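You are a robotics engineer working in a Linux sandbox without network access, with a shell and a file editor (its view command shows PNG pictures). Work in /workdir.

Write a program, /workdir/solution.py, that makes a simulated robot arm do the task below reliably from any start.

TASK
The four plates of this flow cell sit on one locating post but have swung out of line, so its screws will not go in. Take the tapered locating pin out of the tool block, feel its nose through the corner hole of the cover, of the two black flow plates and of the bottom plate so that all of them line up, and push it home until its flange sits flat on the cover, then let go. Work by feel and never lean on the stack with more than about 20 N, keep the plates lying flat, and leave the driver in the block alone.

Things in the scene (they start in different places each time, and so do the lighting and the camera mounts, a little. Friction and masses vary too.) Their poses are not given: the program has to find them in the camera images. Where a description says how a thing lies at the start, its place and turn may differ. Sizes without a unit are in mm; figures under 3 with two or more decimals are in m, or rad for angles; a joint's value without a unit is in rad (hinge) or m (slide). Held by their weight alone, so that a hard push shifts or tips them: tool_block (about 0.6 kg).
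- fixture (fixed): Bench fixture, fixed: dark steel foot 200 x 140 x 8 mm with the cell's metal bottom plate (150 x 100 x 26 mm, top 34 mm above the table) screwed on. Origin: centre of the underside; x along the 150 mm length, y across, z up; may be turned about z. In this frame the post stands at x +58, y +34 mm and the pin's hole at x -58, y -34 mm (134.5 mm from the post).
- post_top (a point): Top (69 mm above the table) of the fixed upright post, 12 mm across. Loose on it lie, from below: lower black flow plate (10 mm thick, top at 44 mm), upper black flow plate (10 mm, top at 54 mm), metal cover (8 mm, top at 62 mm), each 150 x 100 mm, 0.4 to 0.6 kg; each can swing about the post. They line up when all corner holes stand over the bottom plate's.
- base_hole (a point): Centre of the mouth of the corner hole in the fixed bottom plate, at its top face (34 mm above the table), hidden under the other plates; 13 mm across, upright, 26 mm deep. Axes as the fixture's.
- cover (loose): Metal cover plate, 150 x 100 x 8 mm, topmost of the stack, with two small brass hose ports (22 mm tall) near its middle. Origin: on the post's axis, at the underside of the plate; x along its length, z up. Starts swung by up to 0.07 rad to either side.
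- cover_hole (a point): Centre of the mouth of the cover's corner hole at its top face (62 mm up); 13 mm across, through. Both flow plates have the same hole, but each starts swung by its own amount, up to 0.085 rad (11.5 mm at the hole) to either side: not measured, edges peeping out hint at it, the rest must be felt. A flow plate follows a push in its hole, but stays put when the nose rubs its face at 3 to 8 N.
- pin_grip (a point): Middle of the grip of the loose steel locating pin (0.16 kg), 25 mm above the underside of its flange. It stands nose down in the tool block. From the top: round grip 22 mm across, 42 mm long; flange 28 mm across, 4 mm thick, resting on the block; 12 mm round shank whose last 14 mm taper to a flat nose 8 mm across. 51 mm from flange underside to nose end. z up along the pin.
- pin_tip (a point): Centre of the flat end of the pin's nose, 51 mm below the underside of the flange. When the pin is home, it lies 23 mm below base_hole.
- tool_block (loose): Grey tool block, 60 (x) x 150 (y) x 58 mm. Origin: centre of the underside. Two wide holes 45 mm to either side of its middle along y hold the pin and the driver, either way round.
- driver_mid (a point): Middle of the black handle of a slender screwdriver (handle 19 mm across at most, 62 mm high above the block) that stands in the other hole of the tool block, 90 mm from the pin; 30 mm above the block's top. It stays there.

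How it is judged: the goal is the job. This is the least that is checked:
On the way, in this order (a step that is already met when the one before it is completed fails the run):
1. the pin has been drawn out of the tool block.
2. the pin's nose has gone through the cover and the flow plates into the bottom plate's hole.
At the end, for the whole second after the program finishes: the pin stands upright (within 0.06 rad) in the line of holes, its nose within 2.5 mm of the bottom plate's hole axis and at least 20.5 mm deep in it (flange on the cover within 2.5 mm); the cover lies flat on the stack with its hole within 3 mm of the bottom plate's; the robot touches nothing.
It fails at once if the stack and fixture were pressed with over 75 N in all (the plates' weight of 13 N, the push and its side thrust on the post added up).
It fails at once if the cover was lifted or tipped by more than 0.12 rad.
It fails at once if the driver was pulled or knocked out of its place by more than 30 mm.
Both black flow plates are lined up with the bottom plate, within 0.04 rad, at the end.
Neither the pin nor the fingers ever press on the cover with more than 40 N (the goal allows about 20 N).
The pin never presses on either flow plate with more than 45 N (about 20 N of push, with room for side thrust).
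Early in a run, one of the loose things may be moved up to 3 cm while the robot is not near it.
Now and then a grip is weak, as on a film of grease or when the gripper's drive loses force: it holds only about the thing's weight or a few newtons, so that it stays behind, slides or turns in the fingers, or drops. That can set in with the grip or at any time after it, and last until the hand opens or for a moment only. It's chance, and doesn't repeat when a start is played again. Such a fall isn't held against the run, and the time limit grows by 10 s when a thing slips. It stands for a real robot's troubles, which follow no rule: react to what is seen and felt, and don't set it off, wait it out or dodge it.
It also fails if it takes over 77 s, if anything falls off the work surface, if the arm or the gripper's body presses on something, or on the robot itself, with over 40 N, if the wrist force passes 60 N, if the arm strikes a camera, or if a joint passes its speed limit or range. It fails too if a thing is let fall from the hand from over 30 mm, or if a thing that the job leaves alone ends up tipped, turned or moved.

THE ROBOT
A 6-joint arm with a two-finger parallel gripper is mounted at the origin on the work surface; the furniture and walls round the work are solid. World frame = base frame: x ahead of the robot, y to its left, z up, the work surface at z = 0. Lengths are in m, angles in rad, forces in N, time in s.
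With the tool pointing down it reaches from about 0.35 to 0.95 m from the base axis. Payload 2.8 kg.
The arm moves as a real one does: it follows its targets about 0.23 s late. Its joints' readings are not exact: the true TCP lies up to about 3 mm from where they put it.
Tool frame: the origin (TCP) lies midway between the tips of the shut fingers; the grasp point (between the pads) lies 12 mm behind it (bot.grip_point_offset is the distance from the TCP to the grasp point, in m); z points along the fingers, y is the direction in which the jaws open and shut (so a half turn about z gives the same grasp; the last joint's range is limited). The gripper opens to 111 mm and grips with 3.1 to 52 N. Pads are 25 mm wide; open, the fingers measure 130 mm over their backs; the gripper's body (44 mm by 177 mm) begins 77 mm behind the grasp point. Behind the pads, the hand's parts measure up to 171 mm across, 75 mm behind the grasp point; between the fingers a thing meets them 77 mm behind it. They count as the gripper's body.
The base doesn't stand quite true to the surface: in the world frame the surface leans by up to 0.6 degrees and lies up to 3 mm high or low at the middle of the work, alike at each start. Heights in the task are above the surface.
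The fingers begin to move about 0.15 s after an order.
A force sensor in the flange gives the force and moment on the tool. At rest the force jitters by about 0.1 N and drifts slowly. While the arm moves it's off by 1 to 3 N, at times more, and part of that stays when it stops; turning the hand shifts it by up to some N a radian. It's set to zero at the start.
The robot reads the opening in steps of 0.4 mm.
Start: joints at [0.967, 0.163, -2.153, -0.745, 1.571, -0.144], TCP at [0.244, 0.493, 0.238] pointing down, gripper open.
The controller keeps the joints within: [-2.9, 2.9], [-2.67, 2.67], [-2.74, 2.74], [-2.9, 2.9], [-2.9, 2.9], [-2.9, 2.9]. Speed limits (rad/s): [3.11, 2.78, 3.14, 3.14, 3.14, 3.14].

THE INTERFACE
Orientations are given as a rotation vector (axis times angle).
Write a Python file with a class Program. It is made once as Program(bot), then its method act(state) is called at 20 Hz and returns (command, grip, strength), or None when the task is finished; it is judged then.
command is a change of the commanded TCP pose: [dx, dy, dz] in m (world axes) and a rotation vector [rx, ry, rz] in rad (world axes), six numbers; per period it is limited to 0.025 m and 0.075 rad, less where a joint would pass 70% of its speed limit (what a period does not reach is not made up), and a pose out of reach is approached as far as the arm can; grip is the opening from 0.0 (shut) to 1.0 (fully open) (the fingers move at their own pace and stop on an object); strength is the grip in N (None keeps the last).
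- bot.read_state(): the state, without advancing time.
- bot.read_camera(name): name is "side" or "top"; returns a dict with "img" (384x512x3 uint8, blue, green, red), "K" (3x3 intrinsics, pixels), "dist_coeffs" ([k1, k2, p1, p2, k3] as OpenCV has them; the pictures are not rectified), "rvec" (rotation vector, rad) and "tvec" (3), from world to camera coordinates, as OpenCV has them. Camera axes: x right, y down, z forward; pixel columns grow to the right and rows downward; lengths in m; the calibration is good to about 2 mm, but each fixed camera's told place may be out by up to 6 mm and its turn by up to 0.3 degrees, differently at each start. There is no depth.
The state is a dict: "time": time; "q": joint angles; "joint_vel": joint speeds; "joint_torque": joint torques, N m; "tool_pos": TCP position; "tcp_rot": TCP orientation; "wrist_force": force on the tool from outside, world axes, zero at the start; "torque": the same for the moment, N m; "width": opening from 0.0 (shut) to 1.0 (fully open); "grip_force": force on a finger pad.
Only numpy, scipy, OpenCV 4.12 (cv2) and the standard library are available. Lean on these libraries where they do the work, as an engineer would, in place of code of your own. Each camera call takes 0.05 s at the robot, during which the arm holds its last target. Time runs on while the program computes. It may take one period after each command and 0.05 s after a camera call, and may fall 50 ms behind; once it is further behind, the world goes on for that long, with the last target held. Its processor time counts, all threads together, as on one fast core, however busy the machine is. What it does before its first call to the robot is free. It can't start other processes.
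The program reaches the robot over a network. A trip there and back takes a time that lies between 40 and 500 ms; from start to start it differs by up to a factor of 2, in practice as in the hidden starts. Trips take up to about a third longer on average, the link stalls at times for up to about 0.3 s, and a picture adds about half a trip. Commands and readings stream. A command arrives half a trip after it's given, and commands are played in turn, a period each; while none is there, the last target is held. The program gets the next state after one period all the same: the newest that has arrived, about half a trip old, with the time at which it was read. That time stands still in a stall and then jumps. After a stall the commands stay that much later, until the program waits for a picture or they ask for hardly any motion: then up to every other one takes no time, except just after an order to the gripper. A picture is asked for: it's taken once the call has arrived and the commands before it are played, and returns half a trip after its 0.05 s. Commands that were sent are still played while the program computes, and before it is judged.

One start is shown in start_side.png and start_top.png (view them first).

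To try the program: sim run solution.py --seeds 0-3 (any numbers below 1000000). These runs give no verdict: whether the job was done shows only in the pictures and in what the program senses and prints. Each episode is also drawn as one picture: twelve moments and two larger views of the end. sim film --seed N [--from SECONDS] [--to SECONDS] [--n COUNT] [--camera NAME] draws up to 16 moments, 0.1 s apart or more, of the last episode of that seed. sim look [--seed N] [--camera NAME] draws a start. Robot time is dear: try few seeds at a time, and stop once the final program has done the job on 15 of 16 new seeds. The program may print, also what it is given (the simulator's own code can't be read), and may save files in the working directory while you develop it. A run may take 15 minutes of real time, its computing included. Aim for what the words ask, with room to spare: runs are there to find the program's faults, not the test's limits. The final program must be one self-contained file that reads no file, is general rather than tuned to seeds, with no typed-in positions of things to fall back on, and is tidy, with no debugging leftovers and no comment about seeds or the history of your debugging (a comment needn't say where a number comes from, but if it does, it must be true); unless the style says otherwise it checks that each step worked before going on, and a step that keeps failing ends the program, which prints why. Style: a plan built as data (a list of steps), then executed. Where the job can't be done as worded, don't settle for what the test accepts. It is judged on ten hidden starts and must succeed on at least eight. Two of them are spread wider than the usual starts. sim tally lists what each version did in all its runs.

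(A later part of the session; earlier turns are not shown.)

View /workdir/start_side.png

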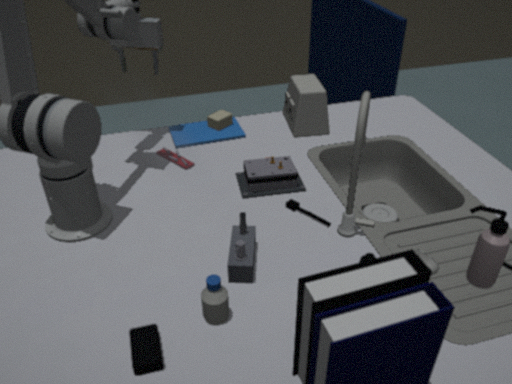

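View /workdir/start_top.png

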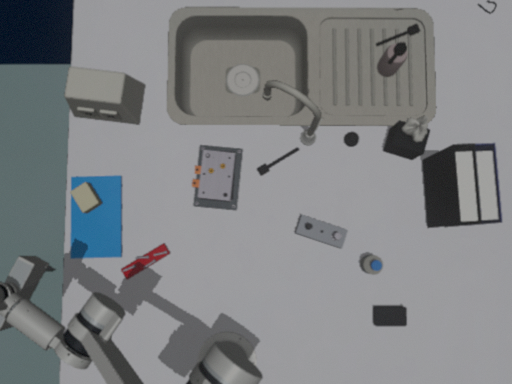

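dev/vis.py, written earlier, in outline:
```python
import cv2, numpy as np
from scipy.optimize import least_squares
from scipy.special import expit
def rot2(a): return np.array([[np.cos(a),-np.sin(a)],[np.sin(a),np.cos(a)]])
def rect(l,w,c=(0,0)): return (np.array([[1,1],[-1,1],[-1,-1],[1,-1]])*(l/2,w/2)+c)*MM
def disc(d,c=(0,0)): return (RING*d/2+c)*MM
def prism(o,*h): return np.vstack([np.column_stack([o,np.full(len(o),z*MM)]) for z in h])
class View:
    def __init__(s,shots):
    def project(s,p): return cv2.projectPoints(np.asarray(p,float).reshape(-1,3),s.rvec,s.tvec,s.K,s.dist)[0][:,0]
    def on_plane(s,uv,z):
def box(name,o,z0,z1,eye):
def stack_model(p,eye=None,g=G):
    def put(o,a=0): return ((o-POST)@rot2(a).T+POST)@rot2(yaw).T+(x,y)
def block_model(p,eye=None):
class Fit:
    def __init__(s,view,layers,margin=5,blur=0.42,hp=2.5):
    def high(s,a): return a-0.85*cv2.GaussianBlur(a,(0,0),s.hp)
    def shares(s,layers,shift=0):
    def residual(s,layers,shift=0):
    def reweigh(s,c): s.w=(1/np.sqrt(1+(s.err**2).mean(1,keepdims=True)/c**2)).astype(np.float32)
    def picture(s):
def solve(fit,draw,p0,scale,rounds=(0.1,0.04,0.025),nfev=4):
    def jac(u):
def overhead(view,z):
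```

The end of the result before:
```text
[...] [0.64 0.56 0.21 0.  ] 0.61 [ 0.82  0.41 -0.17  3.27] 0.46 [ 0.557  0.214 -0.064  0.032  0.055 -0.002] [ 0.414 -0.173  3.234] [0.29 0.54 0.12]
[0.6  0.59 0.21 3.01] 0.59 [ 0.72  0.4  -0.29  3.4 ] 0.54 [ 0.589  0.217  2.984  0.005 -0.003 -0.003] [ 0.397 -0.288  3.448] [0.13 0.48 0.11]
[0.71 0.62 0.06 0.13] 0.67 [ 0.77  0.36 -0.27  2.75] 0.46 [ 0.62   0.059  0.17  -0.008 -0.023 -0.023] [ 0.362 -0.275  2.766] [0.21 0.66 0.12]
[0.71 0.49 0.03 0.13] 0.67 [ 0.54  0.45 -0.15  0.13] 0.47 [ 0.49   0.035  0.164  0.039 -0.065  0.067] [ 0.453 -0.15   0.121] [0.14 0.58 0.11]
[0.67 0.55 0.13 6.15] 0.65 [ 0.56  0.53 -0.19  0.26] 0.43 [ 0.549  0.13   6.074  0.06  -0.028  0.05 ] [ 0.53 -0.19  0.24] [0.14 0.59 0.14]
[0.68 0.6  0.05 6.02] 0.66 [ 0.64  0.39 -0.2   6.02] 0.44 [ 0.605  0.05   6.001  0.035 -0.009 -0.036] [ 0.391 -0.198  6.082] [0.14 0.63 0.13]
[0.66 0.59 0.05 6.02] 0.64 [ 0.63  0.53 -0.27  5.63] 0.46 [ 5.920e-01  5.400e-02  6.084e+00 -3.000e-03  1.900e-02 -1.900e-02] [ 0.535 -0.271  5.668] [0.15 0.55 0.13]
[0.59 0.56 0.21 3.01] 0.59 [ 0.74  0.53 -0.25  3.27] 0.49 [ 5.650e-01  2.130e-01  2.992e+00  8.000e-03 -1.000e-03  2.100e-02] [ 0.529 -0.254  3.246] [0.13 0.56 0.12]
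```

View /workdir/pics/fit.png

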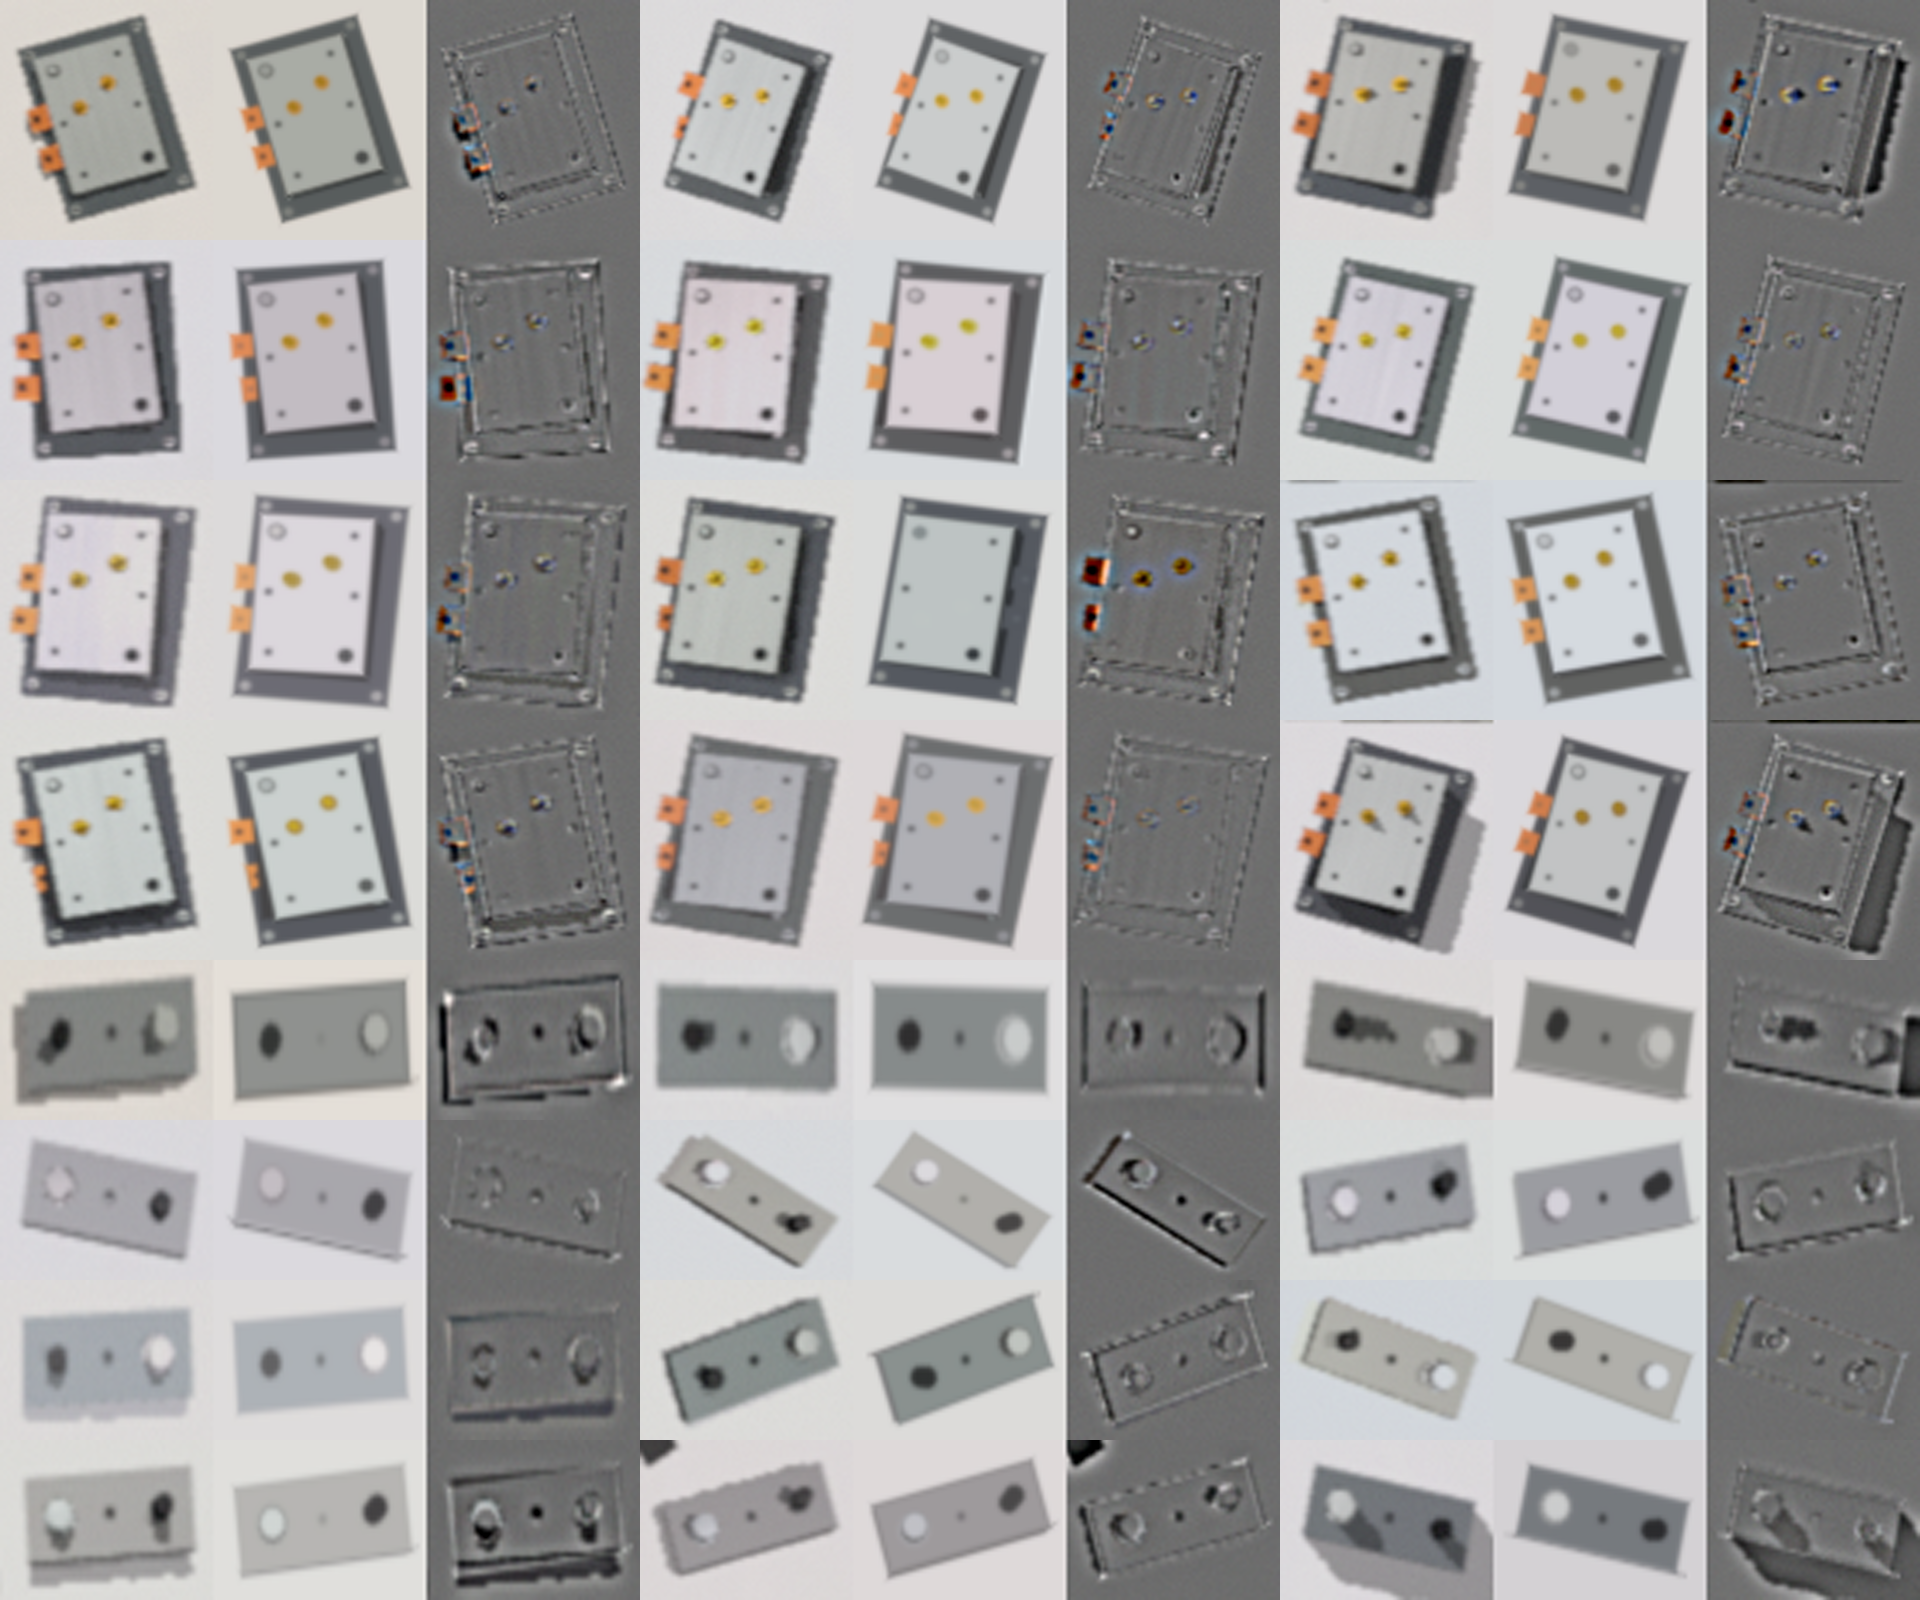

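```bash
cd /workdir; cat > dev/t2.py <<'E'
import sys;sys.path.insert(0,'dev')
from vis import *
import pickle,glob,time
D=[pickle.load(open(f,'rb')) for f in sorted(glob.glob('data/g*.pkl'))]
res=pickle.load(open('data/res.pkl','rb'))
P=[r[0].copy() for r in res]
for i in(7,13): P[i][2]-=np.pi
V=[View(d['top']) for d in D]
g=dict(G); g.update(ty=76,thy=67,tr=3.5,blur=.42); keys=[k for k in g if k!='tz']
for p in P:p[3:]=0
for it in range(5):
    Fs=[]
    for i,v in enumerate(V):
        f=Fit(v,stack_model(P[i],g=g),blur=g['blur']); P[i]=solve(f,lambda p:(stack_model(p,g=g),),P[i],[.003,.003,.03,.03,.03,.03],rounds=(.2,.06),nfev=5); Fs.append(f)
    # joint Gauss-Newton with the poses eliminated
    HH=0;bb=0
    for f,p in zip(Fs,P):
        def r(p,g): f.blur=g['blur']; return f.residual(stack_model(p,g=g))
        r0=r(p,g)
        Jp=np.column_stack([r(p+e*np.array([.003,.003,.03,.03,.03,.03])*.05,g)-r0 for e in np.eye(6)])
        st=lambda k:.01 if k=='blur' else .1
        Jg=np.column_stack([(r(p,{**g,k:g[k]+st(k)})-r0)/st(k) for k in keys])
        Jg-=Jp@np.linalg.lstsq(Jp,Jg,rcond=None)[0]
        HH=HH+Jg.T@Jg; bb=bb+Jg.T@r0
    for k,dv in zip(keys,-np.linalg.solve(HH,bb)): g[k]+=dv
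    print({k:round(float(v),2) for k,v in g.items()})
print(np.round(P,3))
pics=[]
for f,p in zip(Fs,P): f.residual(stack_model(p,g=g)); pics.append(cv2.resize(f.picture(),(960,360),interpolation=cv2.INTER_CUBIC))
cv2.imwrite('pics/fit.png',np.vstack([np.hstack(pics[i:i+2]) for i in range(0,10,2)]))
pickle.dump([(p,r[1]) for p,r in zip(P,res)],open('data/res2.pkl','wb'))
E
export OMP_NUM_THREADS=1; python3 dev/t2.py
```

View /workdir/pics/fit.png

```text
{'p1x': 11.73, 'p1y': 17.17, 'p2x': 29.71, 'p2y': -16.62, 'pr': 6.89, 'ux': 15.19, 'lx': -28.29, 'tw': 24.66, 'ty': 75.44, 'thy': 67.45, 'tz': 2.0, 'sx': 89.18, 'sy': 59.56, 'sr': 5.54, 'tr': 3.6, 'blur': 0.47}
{'p1x': 11.64, 'p1y': 17.29, 'p2x': 29.64, 'p2y': -16.43, 'pr': 6.79, 'ux': 15.21, 'lx': -28.9, 'tw': 24.96, 'ty': 75.01, 'thy': 67.62, 'tz': 2.0, 'sx': 88.78, 'sy': 59.25, 'sr': 5.78, 'tr': 3.49, 'blur': 0.48}
{'p1x': 11.61, 'p1y': 17.34, 'p2x': 29.63, 'p2y': -16.35, 'pr': 6.74, 'ux': 15.17, 'lx': -29.08, 'tw': 25.06, 'ty': 74.79, 'thy': 67.68, 'tz': 2.0, 'sx': 88.61, 'sy': 59.09, 'sr': 5.83, 'tr': 3.39, 'blur': 0.48}
{'p1x': 11.61, 'p1y': 17.37, 'p2x': 29.63, 'p2y': -16.32, 'pr': 6.7, 'ux': 15.14, 'lx': -29.13, 'tw': 25.1, 'ty': 74.7, 'thy': 67.68, 'tz': 2.0, 'sx': 88.55, 'sy': 59.02, 'sr': 5.85, 'tr': 3.35, 'blur': 0.48}
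{'p1x': 11.61, 'p1y': 17.38, 'p2x': 29.64, 'p2y': -16.3, 'pr': 6.69, 'ux': 15.13, 'lx': -29.14, 'tw': 25.11, 'ty': 74.66, 'thy': 67.68, 'tz': 2.0, 'sx': 88.52, 'sy': 58.98, 'sr': 5.85, 'tr': 3.36, 'blur': 0.48}
[[ 5.310e-01  6.800e-02  2.680e-01 -3.000e-03  5.000e-03 -1.300e-02]
 [ 5.130e-01  9.300e-02  5.990e+00 -5.000e-02 -5.900e-02  6.000e-02]
 [ 6.210e-01  8.600e-02  6.039e+00  1.300e-02 -3.400e-02 -6.500e-02]
 [ 5.530e-01  1.310e-01  5.100e-02  6.000e-02  3.800e-02 -4.900e-02]
 [ 5.240e-01  2.220e-01  6.151e+00  4.300e-02 -5.000e-03 -6.000e-02]
 [ 5.370e-01  4.300e-02  6.028e+00 -2.000e-02  3.200e-02 -3.500e-02]
 [ 5.570e-01  2.140e-01 -6.900e-02  3.400e-02  8.000e-02 -2.100e-02]
 [ 5.890e-01  2.170e-01 -1.600e-01  3.000e-03 -1.800e-02  6.700e-02]
 [ 6.200e-01  5.900e-02  1.690e-01 -5.000e-03  1.100e-02  7.000e-03]
 [ 4.900e-01  3.500e-02  1.650e-01  3.800e-02 -6.100e-02  8.500e-02]
 [ 5.490e-01  1.300e-01  6.071e+00  6.000e-02 -2.100e-02  6.600e-02]
 [ 6.050e-01  5.000e-02  5.999e+00  4.000e-02  2.800e-02 -5.300e-02]
 [ 5.920e-01  5.400e-02  6.086e+00 -6.000e-03  4.000e-02 -4.600e-02]
 [ 5.650e-01  2.130e-01 -1.430e-01 -1.800e-02  6.900e-02 -7.300e-02]]
```

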